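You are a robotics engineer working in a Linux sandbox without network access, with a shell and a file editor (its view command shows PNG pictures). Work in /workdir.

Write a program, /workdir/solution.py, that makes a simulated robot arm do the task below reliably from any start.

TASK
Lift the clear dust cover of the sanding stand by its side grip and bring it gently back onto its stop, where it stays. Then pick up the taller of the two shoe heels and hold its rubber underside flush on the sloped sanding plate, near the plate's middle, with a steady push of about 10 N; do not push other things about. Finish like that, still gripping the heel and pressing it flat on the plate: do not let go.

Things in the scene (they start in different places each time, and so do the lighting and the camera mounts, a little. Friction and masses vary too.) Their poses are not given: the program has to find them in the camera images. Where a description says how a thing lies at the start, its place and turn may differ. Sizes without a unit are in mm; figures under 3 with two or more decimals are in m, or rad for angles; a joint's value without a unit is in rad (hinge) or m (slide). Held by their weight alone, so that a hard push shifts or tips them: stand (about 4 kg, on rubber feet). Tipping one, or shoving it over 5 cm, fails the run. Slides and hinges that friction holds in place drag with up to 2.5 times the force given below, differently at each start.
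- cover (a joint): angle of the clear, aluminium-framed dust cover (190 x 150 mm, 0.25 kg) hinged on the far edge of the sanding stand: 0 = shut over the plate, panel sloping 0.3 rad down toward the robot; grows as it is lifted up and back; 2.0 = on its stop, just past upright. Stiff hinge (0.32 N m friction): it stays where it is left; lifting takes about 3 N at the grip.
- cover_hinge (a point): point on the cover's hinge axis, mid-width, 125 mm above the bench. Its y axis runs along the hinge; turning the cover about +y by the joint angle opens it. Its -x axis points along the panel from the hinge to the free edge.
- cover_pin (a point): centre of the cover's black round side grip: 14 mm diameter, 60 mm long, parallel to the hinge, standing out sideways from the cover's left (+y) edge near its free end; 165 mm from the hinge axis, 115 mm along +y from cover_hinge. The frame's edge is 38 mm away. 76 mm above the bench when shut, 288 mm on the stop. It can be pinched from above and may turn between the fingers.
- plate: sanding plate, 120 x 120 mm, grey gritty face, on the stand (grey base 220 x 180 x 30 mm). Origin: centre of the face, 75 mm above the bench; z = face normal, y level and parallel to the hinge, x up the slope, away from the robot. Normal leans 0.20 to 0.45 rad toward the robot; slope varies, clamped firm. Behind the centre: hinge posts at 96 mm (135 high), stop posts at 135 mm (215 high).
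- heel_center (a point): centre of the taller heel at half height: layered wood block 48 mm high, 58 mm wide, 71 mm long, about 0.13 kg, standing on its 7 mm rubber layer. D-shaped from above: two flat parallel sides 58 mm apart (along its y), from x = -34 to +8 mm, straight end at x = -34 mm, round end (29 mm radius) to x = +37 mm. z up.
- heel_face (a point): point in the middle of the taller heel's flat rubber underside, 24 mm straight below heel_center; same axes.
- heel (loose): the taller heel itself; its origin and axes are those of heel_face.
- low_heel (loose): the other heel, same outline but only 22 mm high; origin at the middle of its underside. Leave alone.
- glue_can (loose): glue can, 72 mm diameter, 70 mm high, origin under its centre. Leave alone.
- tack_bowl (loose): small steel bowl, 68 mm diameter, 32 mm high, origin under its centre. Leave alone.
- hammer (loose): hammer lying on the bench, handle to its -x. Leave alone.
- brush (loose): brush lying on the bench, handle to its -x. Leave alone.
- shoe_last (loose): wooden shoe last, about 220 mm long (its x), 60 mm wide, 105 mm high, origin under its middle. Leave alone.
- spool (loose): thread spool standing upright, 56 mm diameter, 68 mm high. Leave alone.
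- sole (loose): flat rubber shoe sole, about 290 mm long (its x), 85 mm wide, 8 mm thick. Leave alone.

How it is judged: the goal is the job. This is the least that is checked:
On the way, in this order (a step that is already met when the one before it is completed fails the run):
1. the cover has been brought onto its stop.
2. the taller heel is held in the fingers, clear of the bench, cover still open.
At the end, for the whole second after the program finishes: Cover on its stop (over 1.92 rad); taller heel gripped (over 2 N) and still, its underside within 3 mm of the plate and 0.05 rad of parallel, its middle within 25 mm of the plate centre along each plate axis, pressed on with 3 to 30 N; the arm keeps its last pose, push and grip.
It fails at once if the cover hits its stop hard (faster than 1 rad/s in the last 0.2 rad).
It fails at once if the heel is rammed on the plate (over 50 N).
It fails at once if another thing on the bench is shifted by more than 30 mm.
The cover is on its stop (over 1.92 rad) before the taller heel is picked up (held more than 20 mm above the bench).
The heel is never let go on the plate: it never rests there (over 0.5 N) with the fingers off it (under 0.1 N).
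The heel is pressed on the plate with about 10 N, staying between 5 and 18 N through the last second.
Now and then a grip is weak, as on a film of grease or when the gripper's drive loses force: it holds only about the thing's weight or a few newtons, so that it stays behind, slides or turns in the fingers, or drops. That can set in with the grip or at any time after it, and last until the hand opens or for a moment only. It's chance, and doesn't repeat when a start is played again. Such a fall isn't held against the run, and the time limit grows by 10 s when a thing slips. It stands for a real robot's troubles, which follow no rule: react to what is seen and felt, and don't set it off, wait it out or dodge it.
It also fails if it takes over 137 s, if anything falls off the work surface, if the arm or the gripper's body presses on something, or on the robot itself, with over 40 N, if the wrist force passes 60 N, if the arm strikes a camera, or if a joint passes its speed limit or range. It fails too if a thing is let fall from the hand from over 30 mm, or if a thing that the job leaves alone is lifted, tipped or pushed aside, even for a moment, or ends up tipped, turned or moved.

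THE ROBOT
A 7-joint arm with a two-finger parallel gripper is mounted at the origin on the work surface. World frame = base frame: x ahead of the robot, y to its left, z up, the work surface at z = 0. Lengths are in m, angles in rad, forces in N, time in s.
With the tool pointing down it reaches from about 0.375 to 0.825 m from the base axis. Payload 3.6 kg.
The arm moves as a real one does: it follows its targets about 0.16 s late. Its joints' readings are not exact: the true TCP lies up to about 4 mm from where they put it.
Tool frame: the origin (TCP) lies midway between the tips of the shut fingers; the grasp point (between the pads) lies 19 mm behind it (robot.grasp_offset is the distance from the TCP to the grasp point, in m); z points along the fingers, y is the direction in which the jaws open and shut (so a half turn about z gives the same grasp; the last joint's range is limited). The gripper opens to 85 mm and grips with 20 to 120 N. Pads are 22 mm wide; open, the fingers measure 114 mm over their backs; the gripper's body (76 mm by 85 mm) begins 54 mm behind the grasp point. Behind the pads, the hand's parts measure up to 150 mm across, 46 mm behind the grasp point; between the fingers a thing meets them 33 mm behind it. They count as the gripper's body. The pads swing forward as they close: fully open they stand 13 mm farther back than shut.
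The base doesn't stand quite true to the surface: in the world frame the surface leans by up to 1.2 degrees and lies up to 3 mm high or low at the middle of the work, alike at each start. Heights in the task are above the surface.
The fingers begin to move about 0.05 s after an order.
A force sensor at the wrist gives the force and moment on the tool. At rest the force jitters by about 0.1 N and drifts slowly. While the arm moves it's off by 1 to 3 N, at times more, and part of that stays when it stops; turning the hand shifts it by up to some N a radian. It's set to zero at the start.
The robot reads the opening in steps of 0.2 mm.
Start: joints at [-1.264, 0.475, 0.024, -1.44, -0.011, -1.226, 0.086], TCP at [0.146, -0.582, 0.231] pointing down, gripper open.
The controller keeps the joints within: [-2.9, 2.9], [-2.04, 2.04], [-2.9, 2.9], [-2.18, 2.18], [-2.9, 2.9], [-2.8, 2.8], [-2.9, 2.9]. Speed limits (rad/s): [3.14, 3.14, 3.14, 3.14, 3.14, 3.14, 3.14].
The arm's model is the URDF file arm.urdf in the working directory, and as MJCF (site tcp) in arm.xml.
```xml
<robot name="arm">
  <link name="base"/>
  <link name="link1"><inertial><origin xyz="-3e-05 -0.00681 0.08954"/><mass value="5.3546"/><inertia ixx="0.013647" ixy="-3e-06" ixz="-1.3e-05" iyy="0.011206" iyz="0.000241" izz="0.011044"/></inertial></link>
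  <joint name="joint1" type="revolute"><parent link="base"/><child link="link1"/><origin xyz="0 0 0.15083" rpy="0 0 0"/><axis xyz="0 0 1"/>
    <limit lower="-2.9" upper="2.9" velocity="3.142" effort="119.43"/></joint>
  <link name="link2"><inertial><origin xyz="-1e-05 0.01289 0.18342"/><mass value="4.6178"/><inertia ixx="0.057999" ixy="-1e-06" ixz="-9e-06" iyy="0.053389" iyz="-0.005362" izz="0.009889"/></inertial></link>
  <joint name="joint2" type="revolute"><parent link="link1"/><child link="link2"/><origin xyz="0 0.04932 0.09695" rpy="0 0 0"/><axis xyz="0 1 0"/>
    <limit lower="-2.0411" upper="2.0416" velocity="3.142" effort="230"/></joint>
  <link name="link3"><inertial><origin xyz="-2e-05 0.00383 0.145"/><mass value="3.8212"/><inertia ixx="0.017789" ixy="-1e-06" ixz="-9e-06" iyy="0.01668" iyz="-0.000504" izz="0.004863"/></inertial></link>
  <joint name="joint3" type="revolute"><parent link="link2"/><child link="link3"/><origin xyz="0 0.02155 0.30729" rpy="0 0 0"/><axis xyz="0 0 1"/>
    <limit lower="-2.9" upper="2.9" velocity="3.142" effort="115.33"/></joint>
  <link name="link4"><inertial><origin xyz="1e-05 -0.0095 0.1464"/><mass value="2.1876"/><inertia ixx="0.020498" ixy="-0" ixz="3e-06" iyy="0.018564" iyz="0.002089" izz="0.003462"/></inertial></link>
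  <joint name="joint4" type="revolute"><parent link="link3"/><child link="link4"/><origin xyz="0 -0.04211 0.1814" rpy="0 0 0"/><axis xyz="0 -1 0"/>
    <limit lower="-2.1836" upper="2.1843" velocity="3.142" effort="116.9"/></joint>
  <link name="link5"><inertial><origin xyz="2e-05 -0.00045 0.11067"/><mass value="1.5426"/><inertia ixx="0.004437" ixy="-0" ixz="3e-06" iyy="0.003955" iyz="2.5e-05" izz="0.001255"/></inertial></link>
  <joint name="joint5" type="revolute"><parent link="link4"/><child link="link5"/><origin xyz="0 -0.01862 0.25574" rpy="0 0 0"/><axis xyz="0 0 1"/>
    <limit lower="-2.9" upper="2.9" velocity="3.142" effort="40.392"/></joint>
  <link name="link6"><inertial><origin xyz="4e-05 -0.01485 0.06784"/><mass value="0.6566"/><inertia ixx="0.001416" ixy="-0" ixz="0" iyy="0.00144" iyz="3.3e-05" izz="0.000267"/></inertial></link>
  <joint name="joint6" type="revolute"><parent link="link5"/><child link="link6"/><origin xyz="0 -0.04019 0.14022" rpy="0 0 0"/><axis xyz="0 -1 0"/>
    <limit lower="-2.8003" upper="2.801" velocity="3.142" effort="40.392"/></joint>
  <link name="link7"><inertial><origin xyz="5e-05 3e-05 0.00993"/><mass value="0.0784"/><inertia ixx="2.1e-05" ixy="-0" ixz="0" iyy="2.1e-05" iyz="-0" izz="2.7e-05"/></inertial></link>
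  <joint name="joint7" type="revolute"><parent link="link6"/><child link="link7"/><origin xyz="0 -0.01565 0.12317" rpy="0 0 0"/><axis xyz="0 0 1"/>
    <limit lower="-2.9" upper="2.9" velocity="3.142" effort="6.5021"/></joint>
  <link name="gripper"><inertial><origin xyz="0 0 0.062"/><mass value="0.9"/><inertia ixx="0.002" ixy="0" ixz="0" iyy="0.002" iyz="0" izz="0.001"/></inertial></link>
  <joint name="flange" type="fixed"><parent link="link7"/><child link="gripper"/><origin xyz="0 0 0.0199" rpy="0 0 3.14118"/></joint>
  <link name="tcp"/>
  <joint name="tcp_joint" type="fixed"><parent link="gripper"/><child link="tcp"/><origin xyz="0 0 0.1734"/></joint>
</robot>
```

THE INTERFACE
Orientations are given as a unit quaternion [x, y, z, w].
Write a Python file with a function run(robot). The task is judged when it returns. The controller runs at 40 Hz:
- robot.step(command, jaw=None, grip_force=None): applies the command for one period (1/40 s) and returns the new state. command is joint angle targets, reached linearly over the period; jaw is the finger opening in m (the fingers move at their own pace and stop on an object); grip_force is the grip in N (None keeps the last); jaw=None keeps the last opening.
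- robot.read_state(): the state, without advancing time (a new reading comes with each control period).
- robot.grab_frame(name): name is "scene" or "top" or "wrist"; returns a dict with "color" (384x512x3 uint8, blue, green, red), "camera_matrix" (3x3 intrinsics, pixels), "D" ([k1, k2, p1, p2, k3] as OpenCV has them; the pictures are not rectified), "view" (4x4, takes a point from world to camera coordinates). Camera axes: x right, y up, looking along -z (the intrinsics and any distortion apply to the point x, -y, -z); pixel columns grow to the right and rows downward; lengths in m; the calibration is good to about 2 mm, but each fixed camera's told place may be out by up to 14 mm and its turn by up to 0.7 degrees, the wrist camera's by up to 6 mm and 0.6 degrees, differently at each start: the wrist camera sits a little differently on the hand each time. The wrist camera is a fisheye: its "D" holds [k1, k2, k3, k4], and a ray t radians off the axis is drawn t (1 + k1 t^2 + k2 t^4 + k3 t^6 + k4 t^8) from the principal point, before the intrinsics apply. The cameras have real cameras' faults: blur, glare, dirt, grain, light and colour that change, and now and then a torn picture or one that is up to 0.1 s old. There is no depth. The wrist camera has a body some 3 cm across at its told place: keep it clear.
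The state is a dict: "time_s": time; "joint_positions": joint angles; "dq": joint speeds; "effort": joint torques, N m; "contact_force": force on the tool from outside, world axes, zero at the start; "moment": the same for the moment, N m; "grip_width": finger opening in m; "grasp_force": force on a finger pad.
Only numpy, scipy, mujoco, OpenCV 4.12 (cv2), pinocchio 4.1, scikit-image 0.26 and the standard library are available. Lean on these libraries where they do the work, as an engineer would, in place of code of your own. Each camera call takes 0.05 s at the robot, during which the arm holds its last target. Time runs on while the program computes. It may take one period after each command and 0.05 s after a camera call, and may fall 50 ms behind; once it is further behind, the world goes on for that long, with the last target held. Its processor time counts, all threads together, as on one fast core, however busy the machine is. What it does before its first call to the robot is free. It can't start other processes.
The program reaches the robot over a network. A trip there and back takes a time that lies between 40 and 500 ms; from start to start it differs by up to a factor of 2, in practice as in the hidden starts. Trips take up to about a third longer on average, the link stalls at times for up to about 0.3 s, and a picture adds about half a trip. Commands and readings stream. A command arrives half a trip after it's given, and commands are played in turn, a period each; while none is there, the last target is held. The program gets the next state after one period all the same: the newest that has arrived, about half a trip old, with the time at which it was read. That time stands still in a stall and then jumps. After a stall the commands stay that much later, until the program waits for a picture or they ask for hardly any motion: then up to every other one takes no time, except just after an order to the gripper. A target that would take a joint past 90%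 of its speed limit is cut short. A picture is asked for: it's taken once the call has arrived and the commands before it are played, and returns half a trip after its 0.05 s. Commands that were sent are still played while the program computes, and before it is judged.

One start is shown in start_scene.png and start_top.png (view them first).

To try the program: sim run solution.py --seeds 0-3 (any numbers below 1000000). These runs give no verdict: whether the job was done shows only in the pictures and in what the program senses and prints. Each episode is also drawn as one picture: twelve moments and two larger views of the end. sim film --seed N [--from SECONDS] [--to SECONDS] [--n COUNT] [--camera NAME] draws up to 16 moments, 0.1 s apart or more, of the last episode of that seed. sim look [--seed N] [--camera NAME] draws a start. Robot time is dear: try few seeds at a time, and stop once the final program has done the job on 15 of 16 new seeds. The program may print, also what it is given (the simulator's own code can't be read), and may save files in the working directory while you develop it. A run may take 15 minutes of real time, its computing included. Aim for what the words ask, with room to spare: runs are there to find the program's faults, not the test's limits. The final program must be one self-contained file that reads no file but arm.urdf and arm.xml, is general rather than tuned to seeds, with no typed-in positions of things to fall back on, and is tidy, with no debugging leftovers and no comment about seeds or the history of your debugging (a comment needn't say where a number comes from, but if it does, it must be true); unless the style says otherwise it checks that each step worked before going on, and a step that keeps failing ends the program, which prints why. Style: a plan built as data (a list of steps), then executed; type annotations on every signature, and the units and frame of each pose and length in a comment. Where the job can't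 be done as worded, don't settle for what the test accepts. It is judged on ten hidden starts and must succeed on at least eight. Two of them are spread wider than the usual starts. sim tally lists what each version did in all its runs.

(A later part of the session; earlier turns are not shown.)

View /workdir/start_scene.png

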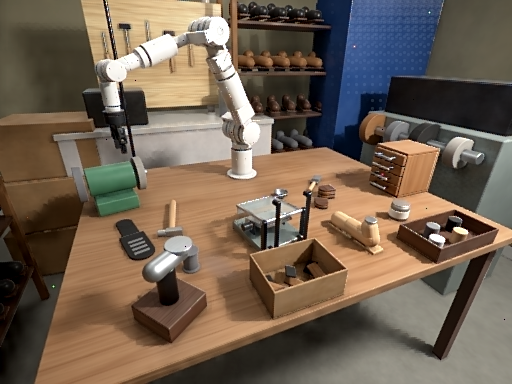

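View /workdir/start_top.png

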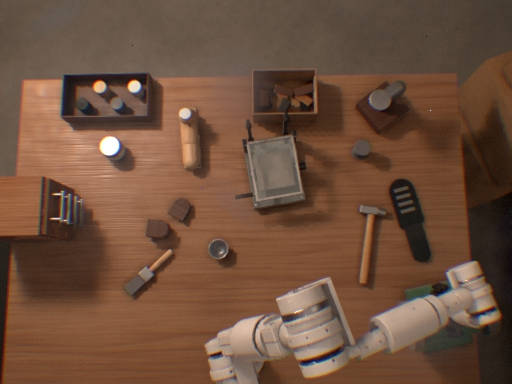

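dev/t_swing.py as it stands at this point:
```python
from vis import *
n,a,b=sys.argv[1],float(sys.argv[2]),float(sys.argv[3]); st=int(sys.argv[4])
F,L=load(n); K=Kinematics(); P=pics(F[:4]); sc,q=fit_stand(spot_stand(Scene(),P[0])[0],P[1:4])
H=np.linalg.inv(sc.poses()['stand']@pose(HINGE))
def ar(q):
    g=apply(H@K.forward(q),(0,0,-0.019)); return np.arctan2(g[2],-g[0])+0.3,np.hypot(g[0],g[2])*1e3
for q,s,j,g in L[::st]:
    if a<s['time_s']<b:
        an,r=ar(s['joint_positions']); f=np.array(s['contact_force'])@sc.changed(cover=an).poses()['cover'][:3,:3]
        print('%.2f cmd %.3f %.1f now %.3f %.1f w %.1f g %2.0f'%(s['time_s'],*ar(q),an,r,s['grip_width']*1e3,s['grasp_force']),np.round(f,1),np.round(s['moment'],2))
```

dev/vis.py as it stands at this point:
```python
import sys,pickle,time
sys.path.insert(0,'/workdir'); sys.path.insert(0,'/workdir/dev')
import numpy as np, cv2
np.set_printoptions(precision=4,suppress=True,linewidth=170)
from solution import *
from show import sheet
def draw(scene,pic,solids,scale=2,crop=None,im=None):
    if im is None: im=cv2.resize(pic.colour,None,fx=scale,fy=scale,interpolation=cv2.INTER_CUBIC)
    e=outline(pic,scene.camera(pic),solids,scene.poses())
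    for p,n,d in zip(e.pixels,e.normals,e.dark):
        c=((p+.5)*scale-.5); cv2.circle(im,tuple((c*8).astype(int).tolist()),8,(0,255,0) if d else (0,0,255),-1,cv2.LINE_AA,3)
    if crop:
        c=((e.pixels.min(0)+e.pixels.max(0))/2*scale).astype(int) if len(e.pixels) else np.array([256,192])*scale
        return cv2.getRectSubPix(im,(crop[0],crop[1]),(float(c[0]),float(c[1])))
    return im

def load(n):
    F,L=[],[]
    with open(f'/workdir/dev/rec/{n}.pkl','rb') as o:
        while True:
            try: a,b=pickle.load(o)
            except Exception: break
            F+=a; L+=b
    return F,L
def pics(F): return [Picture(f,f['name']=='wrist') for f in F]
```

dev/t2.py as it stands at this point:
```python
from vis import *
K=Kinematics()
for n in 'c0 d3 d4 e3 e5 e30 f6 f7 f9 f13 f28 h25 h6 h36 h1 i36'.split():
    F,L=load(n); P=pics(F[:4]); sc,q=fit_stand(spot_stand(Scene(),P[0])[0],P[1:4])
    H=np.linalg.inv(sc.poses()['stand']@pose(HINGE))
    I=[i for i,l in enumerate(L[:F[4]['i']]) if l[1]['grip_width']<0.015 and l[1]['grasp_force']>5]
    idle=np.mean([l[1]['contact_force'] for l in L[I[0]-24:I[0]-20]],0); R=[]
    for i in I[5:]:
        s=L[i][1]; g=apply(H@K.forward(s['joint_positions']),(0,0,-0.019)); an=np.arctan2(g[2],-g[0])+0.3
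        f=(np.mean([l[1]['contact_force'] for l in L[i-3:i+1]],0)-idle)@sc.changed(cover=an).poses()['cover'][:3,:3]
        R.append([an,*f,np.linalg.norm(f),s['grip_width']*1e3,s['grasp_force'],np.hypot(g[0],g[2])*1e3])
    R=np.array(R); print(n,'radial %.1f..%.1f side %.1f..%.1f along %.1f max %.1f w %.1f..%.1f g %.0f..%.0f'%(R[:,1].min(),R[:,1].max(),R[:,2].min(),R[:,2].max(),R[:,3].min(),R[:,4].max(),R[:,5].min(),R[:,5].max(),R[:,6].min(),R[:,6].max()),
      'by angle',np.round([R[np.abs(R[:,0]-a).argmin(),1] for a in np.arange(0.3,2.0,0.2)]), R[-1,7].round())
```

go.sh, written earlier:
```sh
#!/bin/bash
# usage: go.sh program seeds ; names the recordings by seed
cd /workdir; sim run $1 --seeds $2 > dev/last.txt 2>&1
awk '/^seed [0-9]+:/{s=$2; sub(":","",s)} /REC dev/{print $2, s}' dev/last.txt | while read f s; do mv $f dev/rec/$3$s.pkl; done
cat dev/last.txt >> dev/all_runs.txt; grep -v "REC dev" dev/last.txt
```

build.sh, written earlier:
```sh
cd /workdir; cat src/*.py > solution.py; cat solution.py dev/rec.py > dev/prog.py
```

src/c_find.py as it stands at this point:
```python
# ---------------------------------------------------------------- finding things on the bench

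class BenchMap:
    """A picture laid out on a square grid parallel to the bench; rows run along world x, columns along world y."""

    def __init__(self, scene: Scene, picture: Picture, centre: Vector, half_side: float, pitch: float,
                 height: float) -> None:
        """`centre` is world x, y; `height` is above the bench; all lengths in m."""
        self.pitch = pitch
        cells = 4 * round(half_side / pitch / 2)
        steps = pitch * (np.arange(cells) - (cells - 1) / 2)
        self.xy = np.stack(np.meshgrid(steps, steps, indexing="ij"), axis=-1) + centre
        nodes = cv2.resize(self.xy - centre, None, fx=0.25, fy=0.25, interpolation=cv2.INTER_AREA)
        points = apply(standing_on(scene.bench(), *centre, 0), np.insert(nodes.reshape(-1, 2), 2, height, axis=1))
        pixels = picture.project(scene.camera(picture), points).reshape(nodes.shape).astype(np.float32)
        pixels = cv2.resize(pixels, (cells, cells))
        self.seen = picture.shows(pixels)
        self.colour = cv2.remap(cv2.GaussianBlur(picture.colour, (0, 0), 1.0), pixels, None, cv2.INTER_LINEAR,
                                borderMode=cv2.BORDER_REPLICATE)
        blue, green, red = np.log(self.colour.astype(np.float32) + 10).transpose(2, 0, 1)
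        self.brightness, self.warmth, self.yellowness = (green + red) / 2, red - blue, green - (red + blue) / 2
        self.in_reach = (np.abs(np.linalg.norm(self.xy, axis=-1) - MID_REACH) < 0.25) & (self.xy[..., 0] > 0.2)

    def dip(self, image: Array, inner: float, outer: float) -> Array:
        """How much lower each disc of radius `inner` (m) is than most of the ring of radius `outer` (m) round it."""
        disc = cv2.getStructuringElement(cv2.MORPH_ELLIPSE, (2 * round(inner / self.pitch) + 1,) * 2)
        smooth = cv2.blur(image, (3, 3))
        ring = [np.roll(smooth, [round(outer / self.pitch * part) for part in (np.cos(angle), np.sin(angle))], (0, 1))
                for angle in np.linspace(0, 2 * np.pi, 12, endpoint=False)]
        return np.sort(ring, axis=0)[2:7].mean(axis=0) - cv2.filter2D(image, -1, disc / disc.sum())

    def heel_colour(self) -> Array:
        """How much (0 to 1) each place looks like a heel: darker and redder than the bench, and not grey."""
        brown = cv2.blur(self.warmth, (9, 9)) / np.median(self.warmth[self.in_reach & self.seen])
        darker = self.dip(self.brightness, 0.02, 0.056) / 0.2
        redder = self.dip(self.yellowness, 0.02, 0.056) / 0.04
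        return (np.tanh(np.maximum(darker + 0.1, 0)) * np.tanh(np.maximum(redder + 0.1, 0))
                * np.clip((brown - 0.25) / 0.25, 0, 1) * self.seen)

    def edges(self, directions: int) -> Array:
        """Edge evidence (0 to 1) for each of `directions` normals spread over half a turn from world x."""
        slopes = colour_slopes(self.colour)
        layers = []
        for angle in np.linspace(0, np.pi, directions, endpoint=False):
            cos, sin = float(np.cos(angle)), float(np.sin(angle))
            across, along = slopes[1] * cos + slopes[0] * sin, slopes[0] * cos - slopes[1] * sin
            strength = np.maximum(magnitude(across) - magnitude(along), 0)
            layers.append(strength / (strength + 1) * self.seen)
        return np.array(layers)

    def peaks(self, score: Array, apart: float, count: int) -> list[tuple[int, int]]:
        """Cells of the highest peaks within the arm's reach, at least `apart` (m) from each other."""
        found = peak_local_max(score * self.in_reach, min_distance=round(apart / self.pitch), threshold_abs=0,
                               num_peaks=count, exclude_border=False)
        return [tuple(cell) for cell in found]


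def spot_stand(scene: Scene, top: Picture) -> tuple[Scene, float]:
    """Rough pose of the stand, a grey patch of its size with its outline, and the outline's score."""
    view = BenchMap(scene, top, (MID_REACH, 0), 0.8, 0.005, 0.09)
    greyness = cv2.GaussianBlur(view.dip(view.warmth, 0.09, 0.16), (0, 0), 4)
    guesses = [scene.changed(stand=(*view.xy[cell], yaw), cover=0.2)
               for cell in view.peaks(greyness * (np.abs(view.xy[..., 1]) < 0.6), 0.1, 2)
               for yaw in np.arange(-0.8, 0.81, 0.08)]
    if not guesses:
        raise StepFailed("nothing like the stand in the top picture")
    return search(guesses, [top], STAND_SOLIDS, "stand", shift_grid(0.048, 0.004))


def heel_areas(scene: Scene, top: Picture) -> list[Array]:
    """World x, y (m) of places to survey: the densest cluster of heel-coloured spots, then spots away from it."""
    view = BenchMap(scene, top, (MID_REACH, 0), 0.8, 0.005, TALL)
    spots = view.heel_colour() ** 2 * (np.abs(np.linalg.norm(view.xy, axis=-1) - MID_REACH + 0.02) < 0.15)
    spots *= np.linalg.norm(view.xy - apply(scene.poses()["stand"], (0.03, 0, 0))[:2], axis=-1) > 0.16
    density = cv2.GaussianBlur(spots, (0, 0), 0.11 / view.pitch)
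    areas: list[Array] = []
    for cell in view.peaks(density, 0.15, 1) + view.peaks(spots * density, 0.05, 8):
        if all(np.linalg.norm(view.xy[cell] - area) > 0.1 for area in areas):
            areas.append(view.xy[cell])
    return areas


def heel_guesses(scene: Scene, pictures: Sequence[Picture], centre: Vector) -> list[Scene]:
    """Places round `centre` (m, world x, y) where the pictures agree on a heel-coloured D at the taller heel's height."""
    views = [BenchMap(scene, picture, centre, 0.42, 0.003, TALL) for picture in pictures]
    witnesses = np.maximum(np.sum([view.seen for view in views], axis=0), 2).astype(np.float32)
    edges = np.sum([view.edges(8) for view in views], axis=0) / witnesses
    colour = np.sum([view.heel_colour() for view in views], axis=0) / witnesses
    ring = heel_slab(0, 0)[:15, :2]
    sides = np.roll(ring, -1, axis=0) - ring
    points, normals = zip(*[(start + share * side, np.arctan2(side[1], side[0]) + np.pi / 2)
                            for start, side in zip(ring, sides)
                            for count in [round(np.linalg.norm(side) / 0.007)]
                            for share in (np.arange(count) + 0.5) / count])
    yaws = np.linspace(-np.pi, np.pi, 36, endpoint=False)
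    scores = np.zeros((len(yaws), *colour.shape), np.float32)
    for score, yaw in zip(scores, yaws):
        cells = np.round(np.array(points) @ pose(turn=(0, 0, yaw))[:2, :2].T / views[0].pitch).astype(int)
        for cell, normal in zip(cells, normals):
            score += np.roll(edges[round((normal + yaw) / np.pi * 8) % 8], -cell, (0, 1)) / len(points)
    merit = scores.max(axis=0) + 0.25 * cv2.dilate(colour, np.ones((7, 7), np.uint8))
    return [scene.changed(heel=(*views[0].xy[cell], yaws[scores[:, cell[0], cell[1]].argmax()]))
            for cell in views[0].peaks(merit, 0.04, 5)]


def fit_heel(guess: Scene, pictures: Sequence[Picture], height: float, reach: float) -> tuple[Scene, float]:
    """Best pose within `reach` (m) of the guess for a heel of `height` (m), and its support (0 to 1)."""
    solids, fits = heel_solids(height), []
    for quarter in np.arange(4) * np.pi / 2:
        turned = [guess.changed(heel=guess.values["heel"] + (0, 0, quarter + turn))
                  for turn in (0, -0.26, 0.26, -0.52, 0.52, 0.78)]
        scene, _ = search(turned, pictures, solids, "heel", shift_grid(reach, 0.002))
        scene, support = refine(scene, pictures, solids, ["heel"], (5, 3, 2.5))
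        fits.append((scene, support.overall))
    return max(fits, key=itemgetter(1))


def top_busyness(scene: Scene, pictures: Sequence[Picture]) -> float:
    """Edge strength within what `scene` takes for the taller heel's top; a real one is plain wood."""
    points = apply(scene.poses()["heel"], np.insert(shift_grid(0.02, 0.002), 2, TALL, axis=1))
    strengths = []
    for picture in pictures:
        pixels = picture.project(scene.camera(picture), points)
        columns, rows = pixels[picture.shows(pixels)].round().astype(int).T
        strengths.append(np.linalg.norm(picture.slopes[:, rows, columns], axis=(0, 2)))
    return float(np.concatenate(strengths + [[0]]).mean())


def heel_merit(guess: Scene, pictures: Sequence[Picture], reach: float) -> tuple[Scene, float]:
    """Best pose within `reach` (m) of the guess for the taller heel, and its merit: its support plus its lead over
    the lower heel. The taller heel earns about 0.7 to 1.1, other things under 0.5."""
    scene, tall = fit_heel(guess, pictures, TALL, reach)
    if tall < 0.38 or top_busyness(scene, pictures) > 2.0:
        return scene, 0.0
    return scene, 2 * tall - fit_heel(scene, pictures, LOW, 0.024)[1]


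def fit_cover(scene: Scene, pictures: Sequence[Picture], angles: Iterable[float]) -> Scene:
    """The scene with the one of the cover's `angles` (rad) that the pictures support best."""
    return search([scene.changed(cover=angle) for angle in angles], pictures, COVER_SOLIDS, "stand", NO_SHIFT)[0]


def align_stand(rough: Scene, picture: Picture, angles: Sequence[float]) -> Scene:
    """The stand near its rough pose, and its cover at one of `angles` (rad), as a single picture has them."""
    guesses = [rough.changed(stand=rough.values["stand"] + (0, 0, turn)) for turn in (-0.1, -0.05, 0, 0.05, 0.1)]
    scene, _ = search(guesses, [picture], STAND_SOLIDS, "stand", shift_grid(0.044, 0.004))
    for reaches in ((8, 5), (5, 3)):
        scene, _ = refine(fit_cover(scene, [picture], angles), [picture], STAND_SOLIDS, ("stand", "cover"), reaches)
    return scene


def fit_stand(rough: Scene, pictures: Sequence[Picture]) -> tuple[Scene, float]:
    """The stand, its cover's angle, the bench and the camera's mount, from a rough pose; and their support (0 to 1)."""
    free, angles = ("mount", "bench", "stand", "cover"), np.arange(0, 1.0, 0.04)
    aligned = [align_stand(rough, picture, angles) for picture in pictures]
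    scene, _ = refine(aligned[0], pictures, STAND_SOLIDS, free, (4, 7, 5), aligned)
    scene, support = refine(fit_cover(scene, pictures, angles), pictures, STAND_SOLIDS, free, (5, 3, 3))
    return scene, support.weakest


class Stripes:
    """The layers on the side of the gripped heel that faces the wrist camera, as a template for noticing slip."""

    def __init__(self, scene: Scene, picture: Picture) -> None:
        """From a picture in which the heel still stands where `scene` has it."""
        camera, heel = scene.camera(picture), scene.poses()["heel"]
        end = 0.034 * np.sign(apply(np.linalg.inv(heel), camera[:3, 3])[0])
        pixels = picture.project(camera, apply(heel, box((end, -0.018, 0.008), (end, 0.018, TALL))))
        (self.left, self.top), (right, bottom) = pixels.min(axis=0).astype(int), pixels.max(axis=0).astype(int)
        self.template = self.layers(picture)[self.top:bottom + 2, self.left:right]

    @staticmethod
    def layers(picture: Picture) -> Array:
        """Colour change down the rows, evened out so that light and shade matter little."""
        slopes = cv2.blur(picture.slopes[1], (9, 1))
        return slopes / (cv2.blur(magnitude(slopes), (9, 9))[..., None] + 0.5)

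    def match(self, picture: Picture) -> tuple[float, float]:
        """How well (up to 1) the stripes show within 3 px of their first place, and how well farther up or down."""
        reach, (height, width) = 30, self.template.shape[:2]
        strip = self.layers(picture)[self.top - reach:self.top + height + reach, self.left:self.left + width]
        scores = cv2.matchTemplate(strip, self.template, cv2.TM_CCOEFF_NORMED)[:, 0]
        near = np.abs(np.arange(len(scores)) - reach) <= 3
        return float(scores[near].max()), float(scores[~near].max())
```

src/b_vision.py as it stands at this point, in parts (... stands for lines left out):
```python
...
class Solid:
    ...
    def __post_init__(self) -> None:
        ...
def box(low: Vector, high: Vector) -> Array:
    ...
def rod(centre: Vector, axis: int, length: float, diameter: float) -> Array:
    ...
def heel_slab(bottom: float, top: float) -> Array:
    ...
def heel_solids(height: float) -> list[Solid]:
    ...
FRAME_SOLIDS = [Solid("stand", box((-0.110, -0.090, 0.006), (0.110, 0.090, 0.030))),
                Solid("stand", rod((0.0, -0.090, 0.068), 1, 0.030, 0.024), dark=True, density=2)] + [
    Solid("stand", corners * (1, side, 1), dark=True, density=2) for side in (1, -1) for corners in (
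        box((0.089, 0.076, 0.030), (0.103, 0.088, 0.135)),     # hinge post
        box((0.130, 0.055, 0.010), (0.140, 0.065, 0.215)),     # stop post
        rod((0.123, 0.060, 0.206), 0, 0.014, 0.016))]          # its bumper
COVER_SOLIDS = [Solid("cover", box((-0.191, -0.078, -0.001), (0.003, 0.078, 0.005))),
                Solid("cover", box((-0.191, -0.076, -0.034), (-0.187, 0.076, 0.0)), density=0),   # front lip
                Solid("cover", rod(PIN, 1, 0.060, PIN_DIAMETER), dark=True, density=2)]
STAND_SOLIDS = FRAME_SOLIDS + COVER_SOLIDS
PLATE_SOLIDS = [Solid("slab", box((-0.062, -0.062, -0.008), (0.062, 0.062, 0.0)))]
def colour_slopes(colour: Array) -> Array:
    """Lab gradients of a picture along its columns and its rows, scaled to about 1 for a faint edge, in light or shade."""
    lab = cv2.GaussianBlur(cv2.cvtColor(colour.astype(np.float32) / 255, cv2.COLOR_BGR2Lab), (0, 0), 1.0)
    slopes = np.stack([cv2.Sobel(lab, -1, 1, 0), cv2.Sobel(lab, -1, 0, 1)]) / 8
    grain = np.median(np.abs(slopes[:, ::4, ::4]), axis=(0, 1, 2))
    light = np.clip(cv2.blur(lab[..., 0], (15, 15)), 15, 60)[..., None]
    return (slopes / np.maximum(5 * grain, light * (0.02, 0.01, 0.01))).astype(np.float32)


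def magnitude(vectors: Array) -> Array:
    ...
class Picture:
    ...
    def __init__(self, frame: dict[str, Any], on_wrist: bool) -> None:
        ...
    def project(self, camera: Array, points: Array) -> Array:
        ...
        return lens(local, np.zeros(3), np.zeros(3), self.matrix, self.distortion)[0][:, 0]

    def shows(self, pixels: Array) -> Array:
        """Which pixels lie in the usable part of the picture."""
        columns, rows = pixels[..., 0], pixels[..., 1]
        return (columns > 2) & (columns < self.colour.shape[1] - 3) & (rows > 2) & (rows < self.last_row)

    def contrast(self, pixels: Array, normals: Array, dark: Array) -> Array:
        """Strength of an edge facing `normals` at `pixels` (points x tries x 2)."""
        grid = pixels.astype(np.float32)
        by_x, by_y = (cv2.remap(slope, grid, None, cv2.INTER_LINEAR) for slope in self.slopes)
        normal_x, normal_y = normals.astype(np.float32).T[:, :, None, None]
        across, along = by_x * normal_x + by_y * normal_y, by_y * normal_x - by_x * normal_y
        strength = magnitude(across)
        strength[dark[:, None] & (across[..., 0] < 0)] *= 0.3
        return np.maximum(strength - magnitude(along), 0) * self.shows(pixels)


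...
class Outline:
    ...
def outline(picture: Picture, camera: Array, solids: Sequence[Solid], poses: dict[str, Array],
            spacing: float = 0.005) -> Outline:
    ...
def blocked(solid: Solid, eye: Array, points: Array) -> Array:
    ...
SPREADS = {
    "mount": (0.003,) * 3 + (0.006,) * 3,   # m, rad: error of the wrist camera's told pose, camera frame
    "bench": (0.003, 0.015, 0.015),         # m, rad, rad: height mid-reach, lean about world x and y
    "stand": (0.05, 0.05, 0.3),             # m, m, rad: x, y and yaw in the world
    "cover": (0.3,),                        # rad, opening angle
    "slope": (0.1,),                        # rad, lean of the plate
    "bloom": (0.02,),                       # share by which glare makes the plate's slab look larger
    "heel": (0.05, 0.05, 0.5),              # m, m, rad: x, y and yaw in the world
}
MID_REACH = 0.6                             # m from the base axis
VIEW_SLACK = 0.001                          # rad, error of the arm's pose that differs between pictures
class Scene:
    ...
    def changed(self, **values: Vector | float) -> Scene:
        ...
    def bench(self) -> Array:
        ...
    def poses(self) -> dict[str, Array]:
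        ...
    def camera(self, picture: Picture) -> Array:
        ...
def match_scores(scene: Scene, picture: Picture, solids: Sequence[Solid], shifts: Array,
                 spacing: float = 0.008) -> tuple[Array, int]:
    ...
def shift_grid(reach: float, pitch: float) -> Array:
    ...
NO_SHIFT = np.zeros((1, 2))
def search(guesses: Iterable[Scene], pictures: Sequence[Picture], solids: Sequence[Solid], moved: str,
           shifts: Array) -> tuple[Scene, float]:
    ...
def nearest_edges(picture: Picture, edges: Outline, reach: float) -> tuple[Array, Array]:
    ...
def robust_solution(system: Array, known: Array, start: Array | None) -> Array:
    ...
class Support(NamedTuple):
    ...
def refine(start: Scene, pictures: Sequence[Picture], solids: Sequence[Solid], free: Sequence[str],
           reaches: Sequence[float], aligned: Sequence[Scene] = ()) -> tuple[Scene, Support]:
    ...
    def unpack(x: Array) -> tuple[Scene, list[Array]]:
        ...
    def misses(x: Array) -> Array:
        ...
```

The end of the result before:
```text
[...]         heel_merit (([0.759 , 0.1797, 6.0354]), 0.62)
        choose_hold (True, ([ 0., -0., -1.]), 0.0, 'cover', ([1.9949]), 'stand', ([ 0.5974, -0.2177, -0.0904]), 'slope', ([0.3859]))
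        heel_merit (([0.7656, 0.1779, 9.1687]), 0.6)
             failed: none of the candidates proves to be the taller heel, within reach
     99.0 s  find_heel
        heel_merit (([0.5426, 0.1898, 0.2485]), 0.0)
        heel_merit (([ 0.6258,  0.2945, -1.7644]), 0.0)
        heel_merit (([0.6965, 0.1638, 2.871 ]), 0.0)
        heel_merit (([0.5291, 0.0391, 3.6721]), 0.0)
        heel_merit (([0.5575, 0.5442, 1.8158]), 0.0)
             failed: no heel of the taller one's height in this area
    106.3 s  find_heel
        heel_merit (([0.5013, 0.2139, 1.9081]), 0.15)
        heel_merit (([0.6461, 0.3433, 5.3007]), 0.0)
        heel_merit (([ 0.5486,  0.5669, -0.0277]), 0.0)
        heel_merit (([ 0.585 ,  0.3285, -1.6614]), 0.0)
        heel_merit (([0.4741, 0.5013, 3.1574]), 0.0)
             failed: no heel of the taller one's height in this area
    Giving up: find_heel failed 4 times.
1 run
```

```bash
cd /workdir && sim film --seed 36 --from 68.5 --to 73 --n 12 --camera wrist; python3 dev/t_swing.py i36 15.5 19.5 6; cat > dev/t2.py <<'E'
from vis import *
F,L=load('i36'); print([(i,round(f['state']['time_s'])) for i,f in enumerate(F)])
sheet([f['color'] for f in F[14:]],4,0.9,'dev/m.png')
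E
python3 dev/t2.py
```

View /workdir/dev/m.png

```text
picture: /workdir/pics/part_2_36.png
15.61 cmd 0.227 165.0 now 0.161 165.3 w 13.0 g 22 [-0.4  1.5  0.8] [ 0.02 -0.02  0.  ]
15.76 cmd 0.253 165.0 now 0.169 165.4 w 13.0 g 22 [ 4.   0.4 -5.8] [-0.23 -0.9   0.01]
15.91 cmd 0.286 164.9 now 0.188 165.5 w 13.0 g 22 [ 4.4  0.8 -6.8] [-0.2  -0.82  0.01]
16.06 cmd 0.323 164.9 now 0.207 165.5 w 13.0 g 22 [ 5.   0.8 -7.7] [-0.17 -0.76  0.01]
16.21 cmd 0.366 164.8 now 0.231 165.6 w 13.0 g 21 [ 5.   0.8 -8.4] [-0.09 -0.8   0.02]
16.33 cmd 0.414 164.8 now 0.255 165.6 w 13.0 g 21 [ 4.6  1.9 -7.5] [-0.   -0.7   0.01]
16.51 cmd 0.468 164.7 now 0.298 166.7 w 17.1 g  0 [-0.1  1.8 -0.1] [ 0.03 -0.   -0.01]
16.66 cmd 0.526 164.8 now 0.345 165.6 w 12.8 g 24 [-0.6  1.5 -6.1] [-0.11  0.    0.02]
16.81 cmd 0.588 164.8 now 0.389 166.3 w 12.8 g 23 [ 1.   1.7 -8.2] [0.03 0.14 0.02]
16.96 cmd 0.654 164.8 now 0.441 166.9 w 12.8 g 23 [-1.7  2.4 -7.5] [0.23 0.62 0.01]
17.09 cmd 0.723 164.8 now 0.489 167.4 w 12.8 g 23 [-6.7  1.2 -7.7] [0.06 1.6  0.  ]
17.26 cmd 0.796 164.9 now 0.552 168.1 w 12.7 g 23 [-8.4  1.9 -8.3] [ 0.08  2.   -0.01]
17.40 cmd 0.870 165.5 now 0.612 167.9 w 12.7 g 22 [-8.   2.9 -8.6] [ 0.22  2.01 -0.04]
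17.56 cmd 0.946 166.2 now 0.683 167.8 w 12.7 g 22 [-8.6  2.9 -8.5] [ 0.37  2.12 -0.08]
17.71 cmd 1.023 166.9 now 0.753 167.8 w 12.7 g 22 [-8.3  4.1 -8.4] [ 0.47  2.22 -0.12]
17.86 cmd 1.101 167.5 now 0.826 168.0 w 12.7 g 22 [-8.4  4.  -8.1] [ 0.57  2.31 -0.14]
18.01 cmd 1.178 168.2 now 0.903 168.6 w 12.7 g 21 [-8.9  4.7 -8. ] [ 0.64  2.35 -0.16]
18.15 cmd 1.255 168.9 now 0.983 170.1 w 12.7 g 19 [-9.   4.8 -8.3] [ 0.65  2.44 -0.14]
18.31 cmd 1.329 169.5 now 1.072 172.1 w 12.7 g 20 [-11.6   5.   -8. ] [ 0.66  2.78 -0.13]
18.46 cmd 1.402 170.3 now 1.150 173.0 w 12.3 g 19 [-10.6   4.1  -7.8] [ 0.63  2.61 -0.14]
18.61 cmd 1.472 171.0 now 1.224 174.4 w 12.2 g 20 [-16.7   5.2  -8.7] [ 0.77  3.28 -0.14]
18.75 cmd 1.494 171.3 now 1.298 175.4 w 11.8 g 20 [-15.6   3.8  -8.4] [ 0.65  2.98 -0.14]
18.91 cmd 1.494 171.3 now 1.375 177.0 w 11.7 g 21 [-20.8   4.9  -8.5] [ 0.75  3.39 -0.14]
19.06 cmd 1.494 171.3 now 1.447 178.6 w 11.2 g 21 [-22.5   4.2  -8.1] [ 0.73  3.38 -0.13]
19.21 cmd 1.494 171.3 now 1.499 176.6 w 30.8 g  0 [-0.2  1.6 -0.7] [ 0.02 -0.01 -0.01]
19.36 cmd 1.495 171.6 now 1.505 174.0 w 45.0 g  0 [ 0.2  1.6 -0.4] [ 0.02  0.   -0.01]
[(0, 0), (1, 4), (2, 7), (3, 10), (4, 23), (5, 39), (6, 42), (7, 46), (8, 49), (9, 52), (10, 57), (11, 62), (12, 67), (13, 69), (14, 74), (15, 77), (16, 80), (17, 84), (18, 87), (19, 90), (20, 95), (21, 98), (22, 100), (23, 103), (24, 107), (25, 111), (26, 115)]
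```

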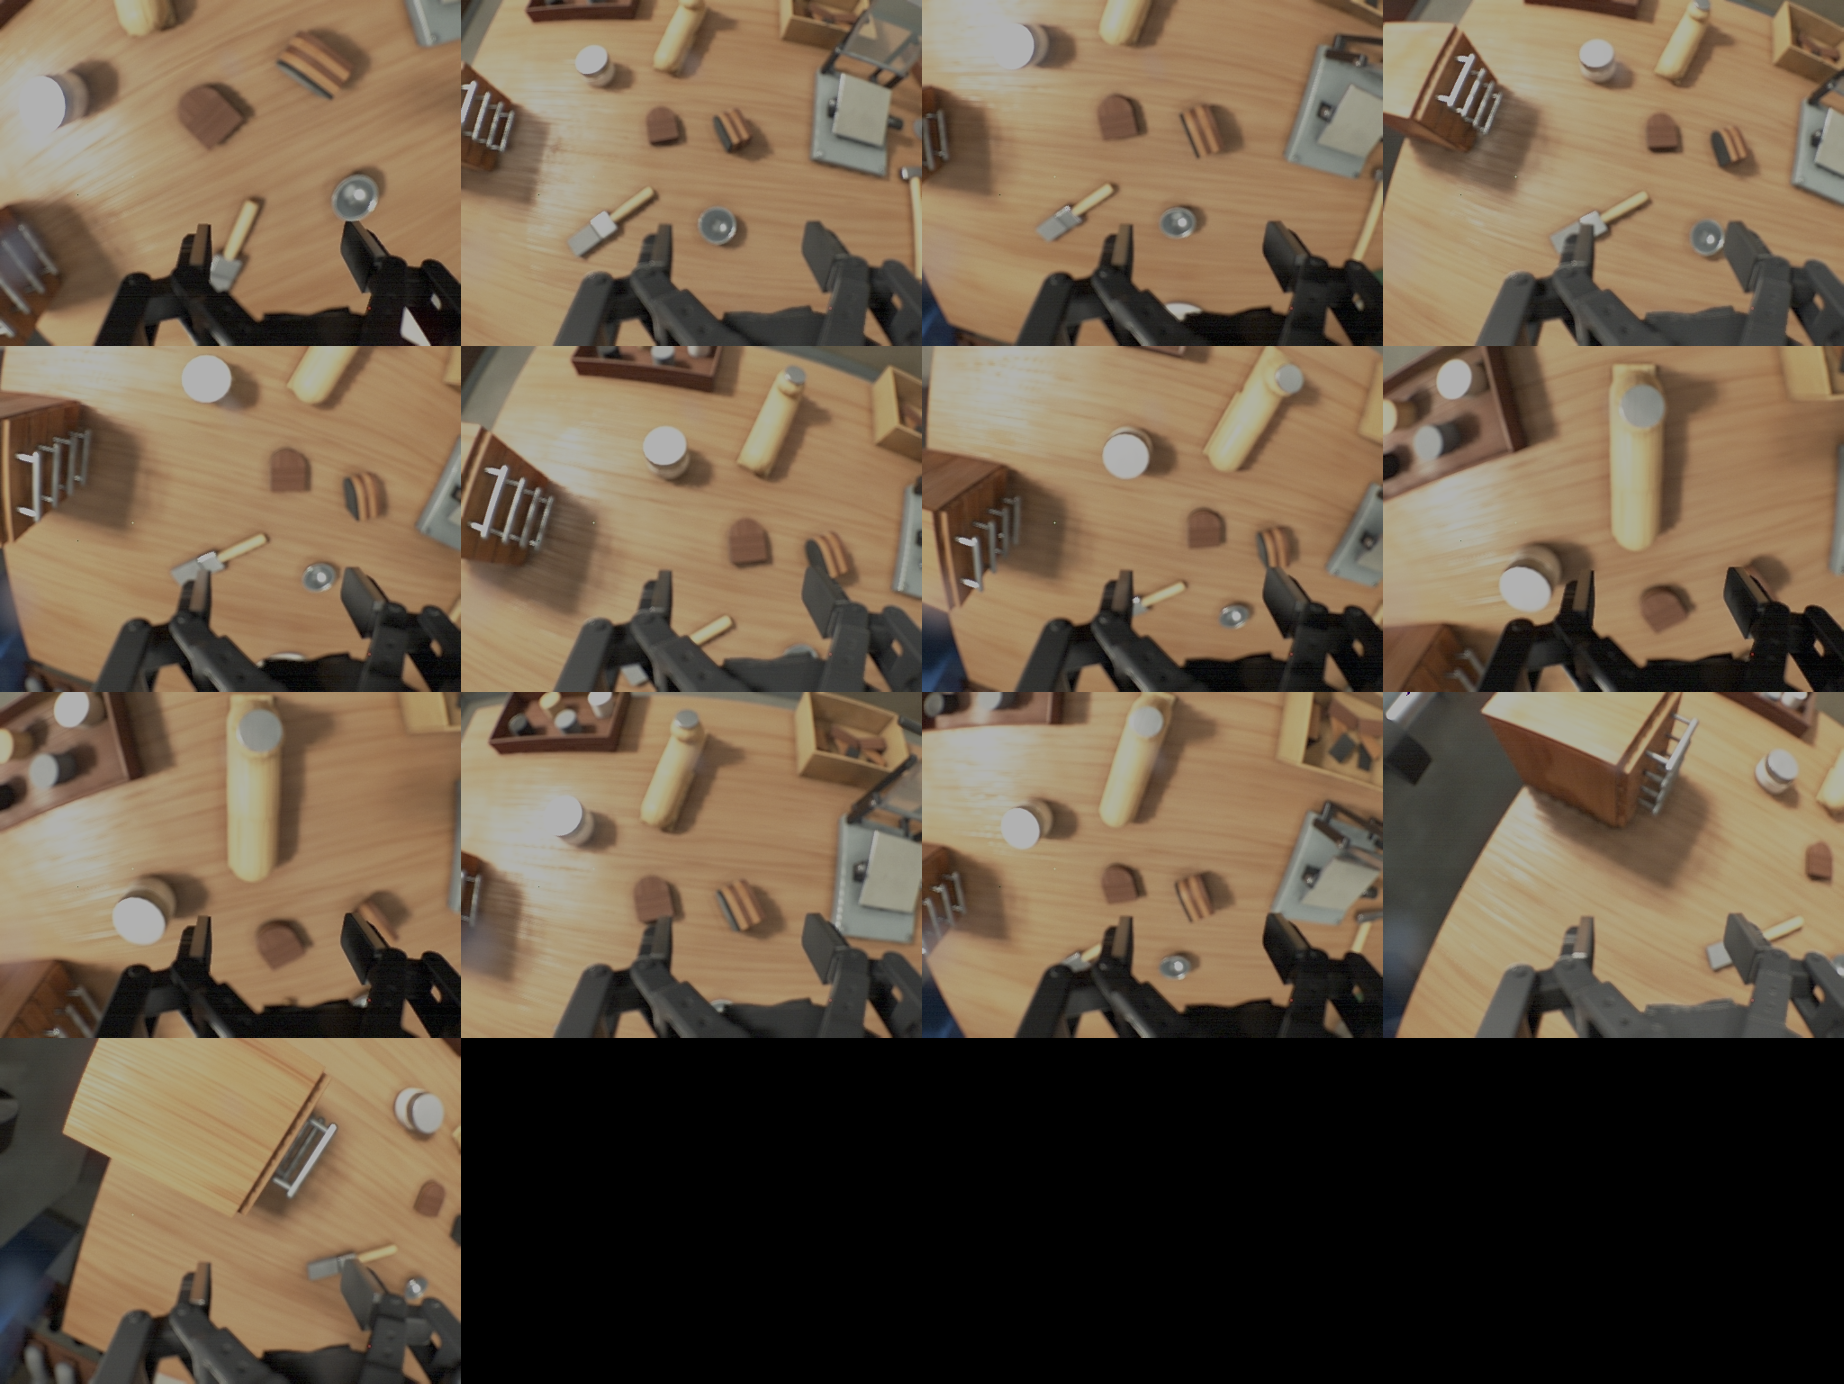

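```bash
cd /workdir && cat > dev/t2.py <<'E'
from vis import *
from multiprocessing import Pool
def feat(s,Q):
    out=[]
    for p in Q:
        def col(pts):
            px=p.project(s.camera(p),apply(s.poses()['heel'],pts)); c,r=px[p.shows(px)].round().astype(int).T
            return np.median(np.log(p.colour[r,c].astype(float)+10),axis=0) if len(c) else np.zeros(3)*np.nan
        g=shift_grid(0.11,0.005); a=col(np.insert(shift_grid(0.02,0.002),2,TALL,axis=1))-col(np.insert(g[np.hypot(*g.T)>0.06],2,0,axis=1))
        out.append([(a[1]+a[2])/2,a[1]-(a[0]+a[2])/2])
    return np.round(np.nanmean(out,0),3)
def one(n):
    F,L=load(n); P=pics(F); s,q=fit_stand(spot_stand(Scene(),P[0])[0],P[1:4]); o=[n]
    sets={'f13':[(10,11),(12,)],'i36':[(19,20),(21,),(22,)]}.get(n,[(6,7),(8,)])
    for ix in sets:
        Q=[P[i] for i in ix]; c=Q[-1].told[:3,3]+Q[-1].told[:3,2]*0.4
        for g in heel_guesses(s,Q,c[:2]):
            u,m=heel_merit(g,Q,0.008)
            if m>0.3: o.append('   %s %s %.2f %s'%(ix,u.values['heel'].round(2),m,feat(u,Q)))
    return '\n'.join(o)
with Pool(4) as p:
    for o in p.imap(one,'c0 d4 e3 e5 e30 f7 f9 f13 f28 h25 h6 h36 h1 i36'.split()): print(o)
E
python3 dev/t2.py 2>/dev/null
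```

View /workdir/pics/part_2_36.png

```text
c0
   (6, 7) [ 0.49  0.3  -0.74] 0.77 [-0.18  -0.096]
d4
   (6, 7) [0.47 0.29 2.98] 0.99 [-0.298 -0.066]
   (6, 7) [0.52 0.67 3.25] 0.37 [-0.078 -0.004]
   (8,) [0.47 0.29 2.98] 0.94 [-0.331 -0.082]
e3
   (6, 7) [ 0.41  0.45 -0.65] 0.92 [-0.421 -0.036]
   (8,) [ 0.41  0.45 -0.64] 0.53 [-0.568 -0.052]
   (8,) [0.3  0.38 7.03] 0.45 [0.068 0.005]
   (8,) [0.39 0.63 2.  ] 0.52 [-0.188  0.049]
e5
   (6, 7) [ 0.5   0.18 -0.77] 0.89 [-0.405 -0.025]
   (6, 7) [0.66 0.22 3.06] 0.36 [0.311 0.057]
   (8,) [ 0.5   0.18 -0.78] 1.07 [-0.413 -0.037]
   (8,) [0.71 0.39 1.26] 0.35 [0.339 0.052]
e30
   (6, 7) [0.6  0.31 3.03] 0.96 [-0.166 -0.084]
   (8,) [0.6  0.31 3.01] 0.70 [-0.348 -0.103]
   (8,) [0.49 0.21 0.07] 0.58 [-0.306 -0.093]
f7
   (6, 7) [0.4  0.36 0.41] 1.10 [-0.291 -0.04 ]
   (8,) [ 0.5   0.23 -0.36] 0.55 [-0.442 -0.046]
   (8,) [0.4  0.36 0.42] 0.85 [-0.345 -0.041]
   (8,) [ 0.38  0.66 -1.1 ] 0.53 [-0.852 -0.026]
f9
   (6, 7) [ 0.53  0.29 -1.97] 0.83 [-0.384 -0.069]
   (8,) [ 0.53  0.29 -1.96] 0.67 [-0.401 -0.054]
   (8,) [ 0.61  0.33 -2.  ] 0.45 [-0.388 -0.009]
f13
   (10, 11) [ 0.62  0.28 -2.95] 1.04 [-0.272 -0.088]
   (12,) [ 0.62  0.28 -2.96] 1.03 [-0.351 -0.087]
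   (12,) [0.66 0.18 3.01] 0.43 [0.258 0.038]
f28
   (6, 7) [0.62 0.3  2.67] 0.66 [-0.252 -0.038]
   (6, 7) [ 0.67  0.2  -3.17] 0.35 [0.345 0.056]
   (8,) [ 0.67  0.2  -3.06] 0.38 [0.357 0.053]
   (8,) [ 0.5   0.36 -0.67] 0.35 [-0.278 -0.04 ]
h25
   (6, 7) [ 0.61  0.33 -2.15] 0.99 [-0.418 -0.055]
   (8,) [ 0.59  0.3  -2.41] 0.37 [-0.629 -0.02 ]
   (8,) [0.78 0.31 4.7 ] 0.40 [-0.76  -0.005]
   (8,) [0.79 0.18 2.73] 0.58 [0.236 0.086]
h6
   (6, 7) [ 0.41  0.44 -0.42] 0.84 [-0.303 -0.04 ]
   (6, 7) [0.65 0.23 2.91] 0.44 [0.276 0.043]
   (8,) [ 0.41  0.44 -0.42] 0.79 [-0.332 -0.051]
   (8,) [0.39 0.64 0.53] 0.41 [-0.505 -0.05 ]
h36
   (6, 7) [ 0.51  0.28 -0.62] 0.96 [-0.366 -0.086]
   (6, 7) [0.65 0.36 1.6 ] 0.44 [ 0.084 -0.07 ]
   (8,) [ 0.51  0.28 -0.62] 1.14 [-0.415 -0.086]
   (8,) [0.54 0.19 0.1 ] 0.58 [-0.371 -0.075]
h1
   (6, 7) [0.51 0.35 0.23] 0.47 [-0.32  -0.043]
   (6, 7) [ 0.54  0.25 -2.4 ] 0.94 [-0.322 -0.052]
   (8,) [ 0.54  0.25 -2.4 ] 0.94 [-0.381 -0.049]
i36
   (19, 20) [0.69 0.2  2.89] 0.36 [0.175 0.044]
   (19, 20) [0.77 0.18 2.89] 0.55 [0.162 0.028]
   (21,) [0.83 0.16 2.96] 0.52 [-0.07  -0.008]
   (21,) [0.69 0.2  2.91] 0.41 [0.179 0.062]
   (21,) [ 0.82 -0.07  6.19] 0.44 [0.207 0.077]
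   (22,) [0.69 0.2  2.91] 0.43 [0.184 0.068]
   (22,) [ 0.81  0.17 -0.32] 0.35 [-0.007 -0.001]
   (22,) [0.56 0.04 0.67] 0.37 [-0.507 -0.028]
```

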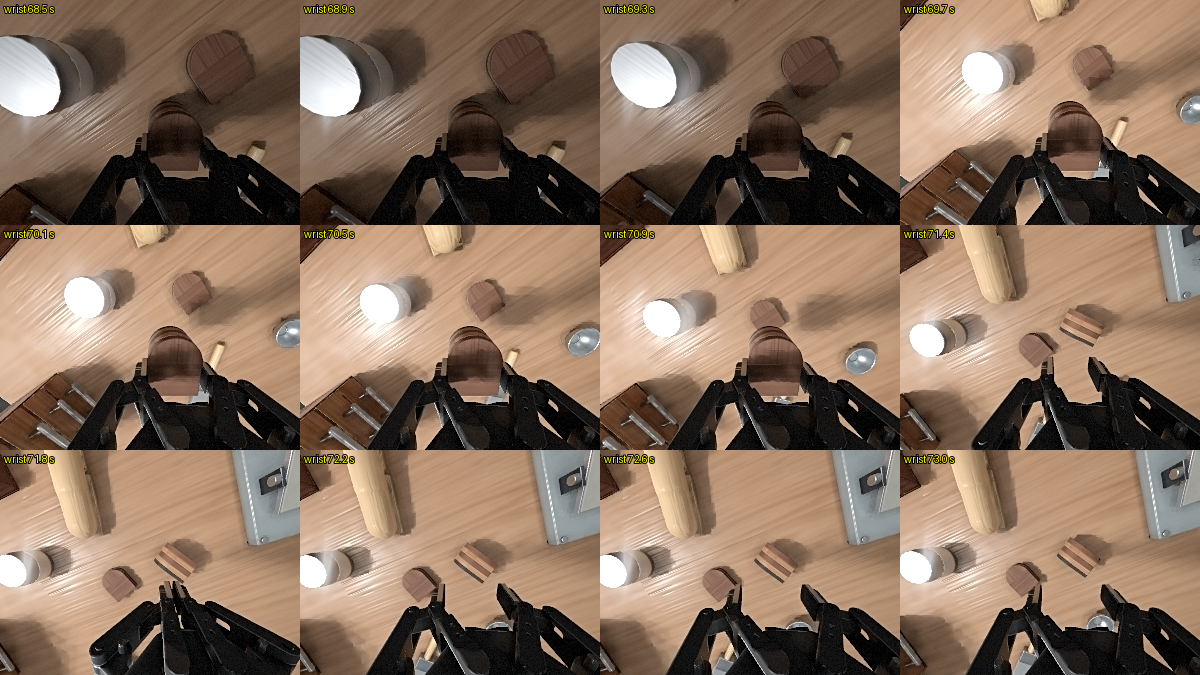

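```bash
cd /workdir && python3 - <<'E'
p='src/c_find.py'; s=open(p).read()
old=s[s.index('def top_busyness'):s.index('def heel_merit')]
new='''def has_heel_top(scene: Scene, pictures: Sequence[Picture]) -> bool:
    """Whether what `scene` takes for the taller heel's top is plain, and darker or redder than its surroundings."""
    heel, around = scene.poses()["heel"], shift_grid(0.11, 0.005)
    top = apply(heel, np.insert(shift_grid(0.02, 0.002), 2, TALL, axis=1))
    bench = apply(heel, np.insert(around[magnitude(around) > 0.06], 2, 0, axis=1))
    busyness, paleness = [], []
    for picture in pictures:
        on_top, on_bench = (picture.cells(scene.camera(picture), points) for points in (top, bench))
        if len(on_top[0]) and len(on_bench[0]):
            busyness.append(np.linalg.norm(picture.slopes[:, on_top[0], on_top[1]], axis=(0, 2)).mean())
            tint = [np.median(np.log(picture.colour[cells] + 10.0), axis=0) for cells in (on_top, on_bench)]
            brightness, _, yellowness = shades(tint[0] - tint[1])
            paleness.append(brightness + 4 * yellowness)
    return bool(busyness and np.mean(busyness) < 2.0 and np.mean(paleness) < 0)


'''
s=s.replace(old,new).replace('top_busyness(scene, pictures) > 2.0','not has_heel_top(scene, pictures)')
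s=s.replace('''        blue, green, red = np.log(self.colour.astype(np.float32) + 10).transpose(2, 0, 1)
        self.brightness, self.warmth, self.yellowness = (green + red) / 2, red - blue, green - (red + blue) / 2
''','''        self.brightness, self.warmth, self.yellowness = shades(np.log(self.colour.astype(np.float32) + 10))
''')
s=s.replace('''class BenchMap:''','''def shades(log_colour: Array) -> tuple[Array, Array, Array]:
    """Brightness, warmth and yellowness from the logarithms of blue, green and red."""
    blue, green, red = np.moveaxis(log_colour, -1, 0)
    return (green + red) / 2, red - blue, green - (red + blue) / 2


class BenchMap:''')
s=s.replace('''"""Places round `centre` (m, world x, y) where the pictures agree on a heel-coloured D at the taller heel's height."""''','''"""Places round `centre` (m, world x, y) where the pictures show a heel-coloured D of the taller one's height."""''')
open(p,'w').write(s)
p='src/b_vision.py'; s=open(p).read()
s=s.replace('''    def contrast(''','''    def cells(self, camera: Array, points: Array) -> tuple[Array, Array]:
        """Rows and columns (px) of those world points (m) that the camera at pose `camera` shows."""
        pixels = self.project(camera, points)
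        columns, rows = pixels[self.shows(pixels)].round().astype(int).T
        return rows, columns

    def contrast(''')
s=s.replace('''"""Lab gradients of a picture along its columns and its rows, scaled to about 1 for a faint edge, in light or shade."""''','''"""Lab gradients of a picture along its columns and rows, scaled to about 1 for a faint edge, lit or shaded."""''')
open(p,'w').write(s)
E
sh dev/build.sh; python3 dev/t2.py 2>&1 | grep -v -i warn | head -60
(cat dev/prog.py; echo "PIN_AT,PIN_N,HEEL_Y=0.10,36,0.13"; cat dev/inject.py) > dev/x1.py; dev/go.sh dev/x1.py 25 i
```

```text
c0
   (6, 7) [ 0.49  0.3  -0.74] 0.77 [-0.18  -0.096]
d4
   (6, 7) [0.47 0.29 2.98] 0.99 [-0.298 -0.066]
   (6, 7) [0.52 0.67 3.25] 0.37 [-0.078 -0.004]
   (8,) [0.47 0.29 2.98] 0.94 [-0.331 -0.082]
e3
   (6, 7) [ 0.41  0.45 -0.65] 0.92 [-0.421 -0.036]
   (8,) [ 0.41  0.45 -0.64] 0.53 [-0.568 -0.052]
e5
   (6, 7) [ 0.5   0.18 -0.77] 0.89 [-0.405 -0.025]
   (8,) [ 0.5   0.18 -0.78] 1.07 [-0.413 -0.037]
e30
   (6, 7) [0.6  0.31 3.03] 0.96 [-0.166 -0.084]
   (8,) [0.6  0.31 3.01] 0.70 [-0.348 -0.103]
   (8,) [0.49 0.21 0.07] 0.58 [-0.306 -0.093]
f7
   (6, 7) [0.4  0.36 0.41] 1.10 [-0.291 -0.04 ]
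   (8,) [ 0.5   0.23 -0.36] 0.55 [-0.442 -0.046]
   (8,) [0.4  0.36 0.42] 0.85 [-0.345 -0.041]
   (8,) [ 0.38  0.66 -1.1 ] 0.53 [-0.852 -0.026]
f9
   (6, 7) [ 0.53  0.29 -1.97] 0.83 [-0.384 -0.069]
   (8,) [ 0.53  0.29 -1.96] 0.67 [-0.401 -0.054]
   (8,) [ 0.61  0.33 -2.  ] 0.45 [-0.388 -0.009]
f13
   (10, 11) [ 0.62  0.28 -2.95] 1.04 [-0.272 -0.088]
   (12,) [ 0.62  0.28 -2.96] 1.03 [-0.351 -0.087]
f28
   (6, 7) [0.62 0.3  2.67] 0.66 [-0.252 -0.038]
   (8,) [ 0.5   0.36 -0.67] 0.35 [-0.278 -0.04 ]
h25
   (6, 7) [ 0.61  0.33 -2.15] 0.99 [-0.418 -0.055]
   (8,) [ 0.59  0.3  -2.41] 0.37 [-0.629 -0.02 ]
   (8,) [0.78 0.31 4.7 ] 0.40 [-0.76  -0.005]
h6
   (6, 7) [ 0.41  0.44 -0.42] 0.84 [-0.303 -0.04 ]
   (8,) [ 0.41  0.44 -0.42] 0.79 [-0.332 -0.051]
   (8,) [0.39 0.64 0.53] 0.41 [-0.505 -0.05 ]
h36
   (6, 7) [ 0.51  0.28 -0.62] 0.96 [-0.366 -0.086]
   (6, 7) [0.65 0.36 1.6 ] 0.44 [ 0.084 -0.07 ]
   (8,) [ 0.51  0.28 -0.62] 1.14 [-0.415 -0.086]
   (8,) [0.54 0.19 0.1 ] 0.58 [-0.371 -0.075]
h1
   (6, 7) [0.51 0.35 0.23] 0.47 [-0.32  -0.043]
   (6, 7) [ 0.54  0.25 -2.4 ] 0.94 [-0.322 -0.052]
   (8,) [ 0.54  0.25 -2.4 ] 0.94 [-0.381 -0.049]
i36
   (21,) [0.83 0.16 2.96] 0.52 [-0.07  -0.008]
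   (22,) [ 0.81  0.17 -0.32] 0.35 [-0.007 -0.001]
   (22,) [0.56 0.04 0.67] 0.37 [-0.507 -0.028]
seed 25: ran (112.51 s, 4.39 s of it while the program computed)
  peaks : {'wrist_N': 18.64, 'joint_speed': 0.59}
      0.0 s  survey_bench
        spot_stand (([ 0.5365, -0.3095, -0.08  ]), 0.61)
      0.0 s  locate_stand
        fit_stand ([([ 0.0034, -0.0029, -0.0011, -0.0042,  0.0081, -0.0082]), ([ 0.0006, -0.0152, -0.004 ]), ([ 0.55  , -0.3124, -0.052 ]), ([0.0581])], 0.55)
      9.6 s  grip_pin
     14.8 s  swing_cover
             failed: the side grip slipped in the fingers
     17.7 s  release_pin
     19.0 s  measure_cover
     21.4 s  check_cover
             failed: the cover stands at 0.29 rad, short of its stop
     21.4 s  grip_pin
     25.9 s  swing_cover
     35.5 s  release_pin
     36.6 s  measure_cover
     38.6 s  check_cover
     38.6 s  measure_plate
     41.7 s  find_heel
        heel_merit (([0.5211, 0.2028, 1.6921]), 0.2)
        heel_merit (([ 0.6143,  0.3327, -2.147 ]), 1.02)
        heel_merit (([0.6495, 0.4344, 5.5187]), 0.0)
        heel_merit (([0.5281, 0.585 , 2.6631]), 0.0)
        heel_merit (([0.4721, 0.5364, 2.7625]), 0.0)
     48.8 s  aim_at_heel
        choose_hold (True, ([ 0., -0., -1.]), 0.0, 'cover', ([2.0041]), 'stand', ([ 0.5491, -0.3124, -0.0531]), 'slope', ([0.1921]))
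        heel_merit (([ 0.6147,  0.331 , -2.1366]), 1.06)
     53.0 s  grip_heel
     57.4 s  lift_heel
        stripes 0.91 0.40
     58.9 s  carry_heel
             failed: the grip on the heel has gone weak
     63.6 s  aim_at_heel
        choose_hold (True, ([ 0., -0., -1.]), 0.0, 'cover', ([2.0041]), 'stand', ([ 0.5491, -0.3124, -0.0531]), 'slope', ([0.1921]))
        heel_merit (([ 0.551 ,  0.0763, -1.5882]), 0.0)
             failed: none of the candidates proves to be the taller heel, within reach
     65.1 s  find_heel
        heel_merit (([0.4873, 0.09  , 1.7707]), 1.02)
        heel_merit (([0.5152, 0.1986, 0.1303]), 0.06)
        heel_merit (([ 0.6369,  0.3791, -0.477 ]), 0.0)
        heel_merit (([0.6515, 0.4452, 1.4789]), 0.0)
        heel_merit (([0.6912, 0.1711, 2.7207]), 0.0)
     71.2 s  aim_at_heel
        choose_hold (True, ([ 0.,  0., -1.]), 3.14, 'cover', ([2.0041]), 'stand', ([ 0.5491, -0.3124, -0.0531]), 'slope', ([0.1921]))
        heel_merit (([0.4881, 0.0898, 1.7685]), 1.01)
     74.9 s  grip_heel
     79.4 s  lift_heel
        stripes 0.93 0.47
     80.8 s  carry_heel
        stripes 0.76 0.43
     86.2 s  press_flush
        lower (True, 92.2)
        build_push (92.5, ([ 26.7433, -22.8267,   1.6691]), 8.0)
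        lower (True, 95.4)
        build_push (95.7, ([-35.5187,  -9.9742,   0.7259]), 6.8)
        lower (True, 98.7)
        build_push (99.2, ([-27.5094,   1.7514,   0.9753]), 6.1)
        lower (True, 102.3)
        build_push (102.6, ([-26.0379, -11.7187,   1.0815]), 6.0)
        lower (True, 105.6)
        build_push (110.1, ([  9.7164, -18.6719,   1.6076]), 11.0)
    110.1 s  hold_still
    The heel is flush on the plate, pressed on with 10.8 N.
1 run
```

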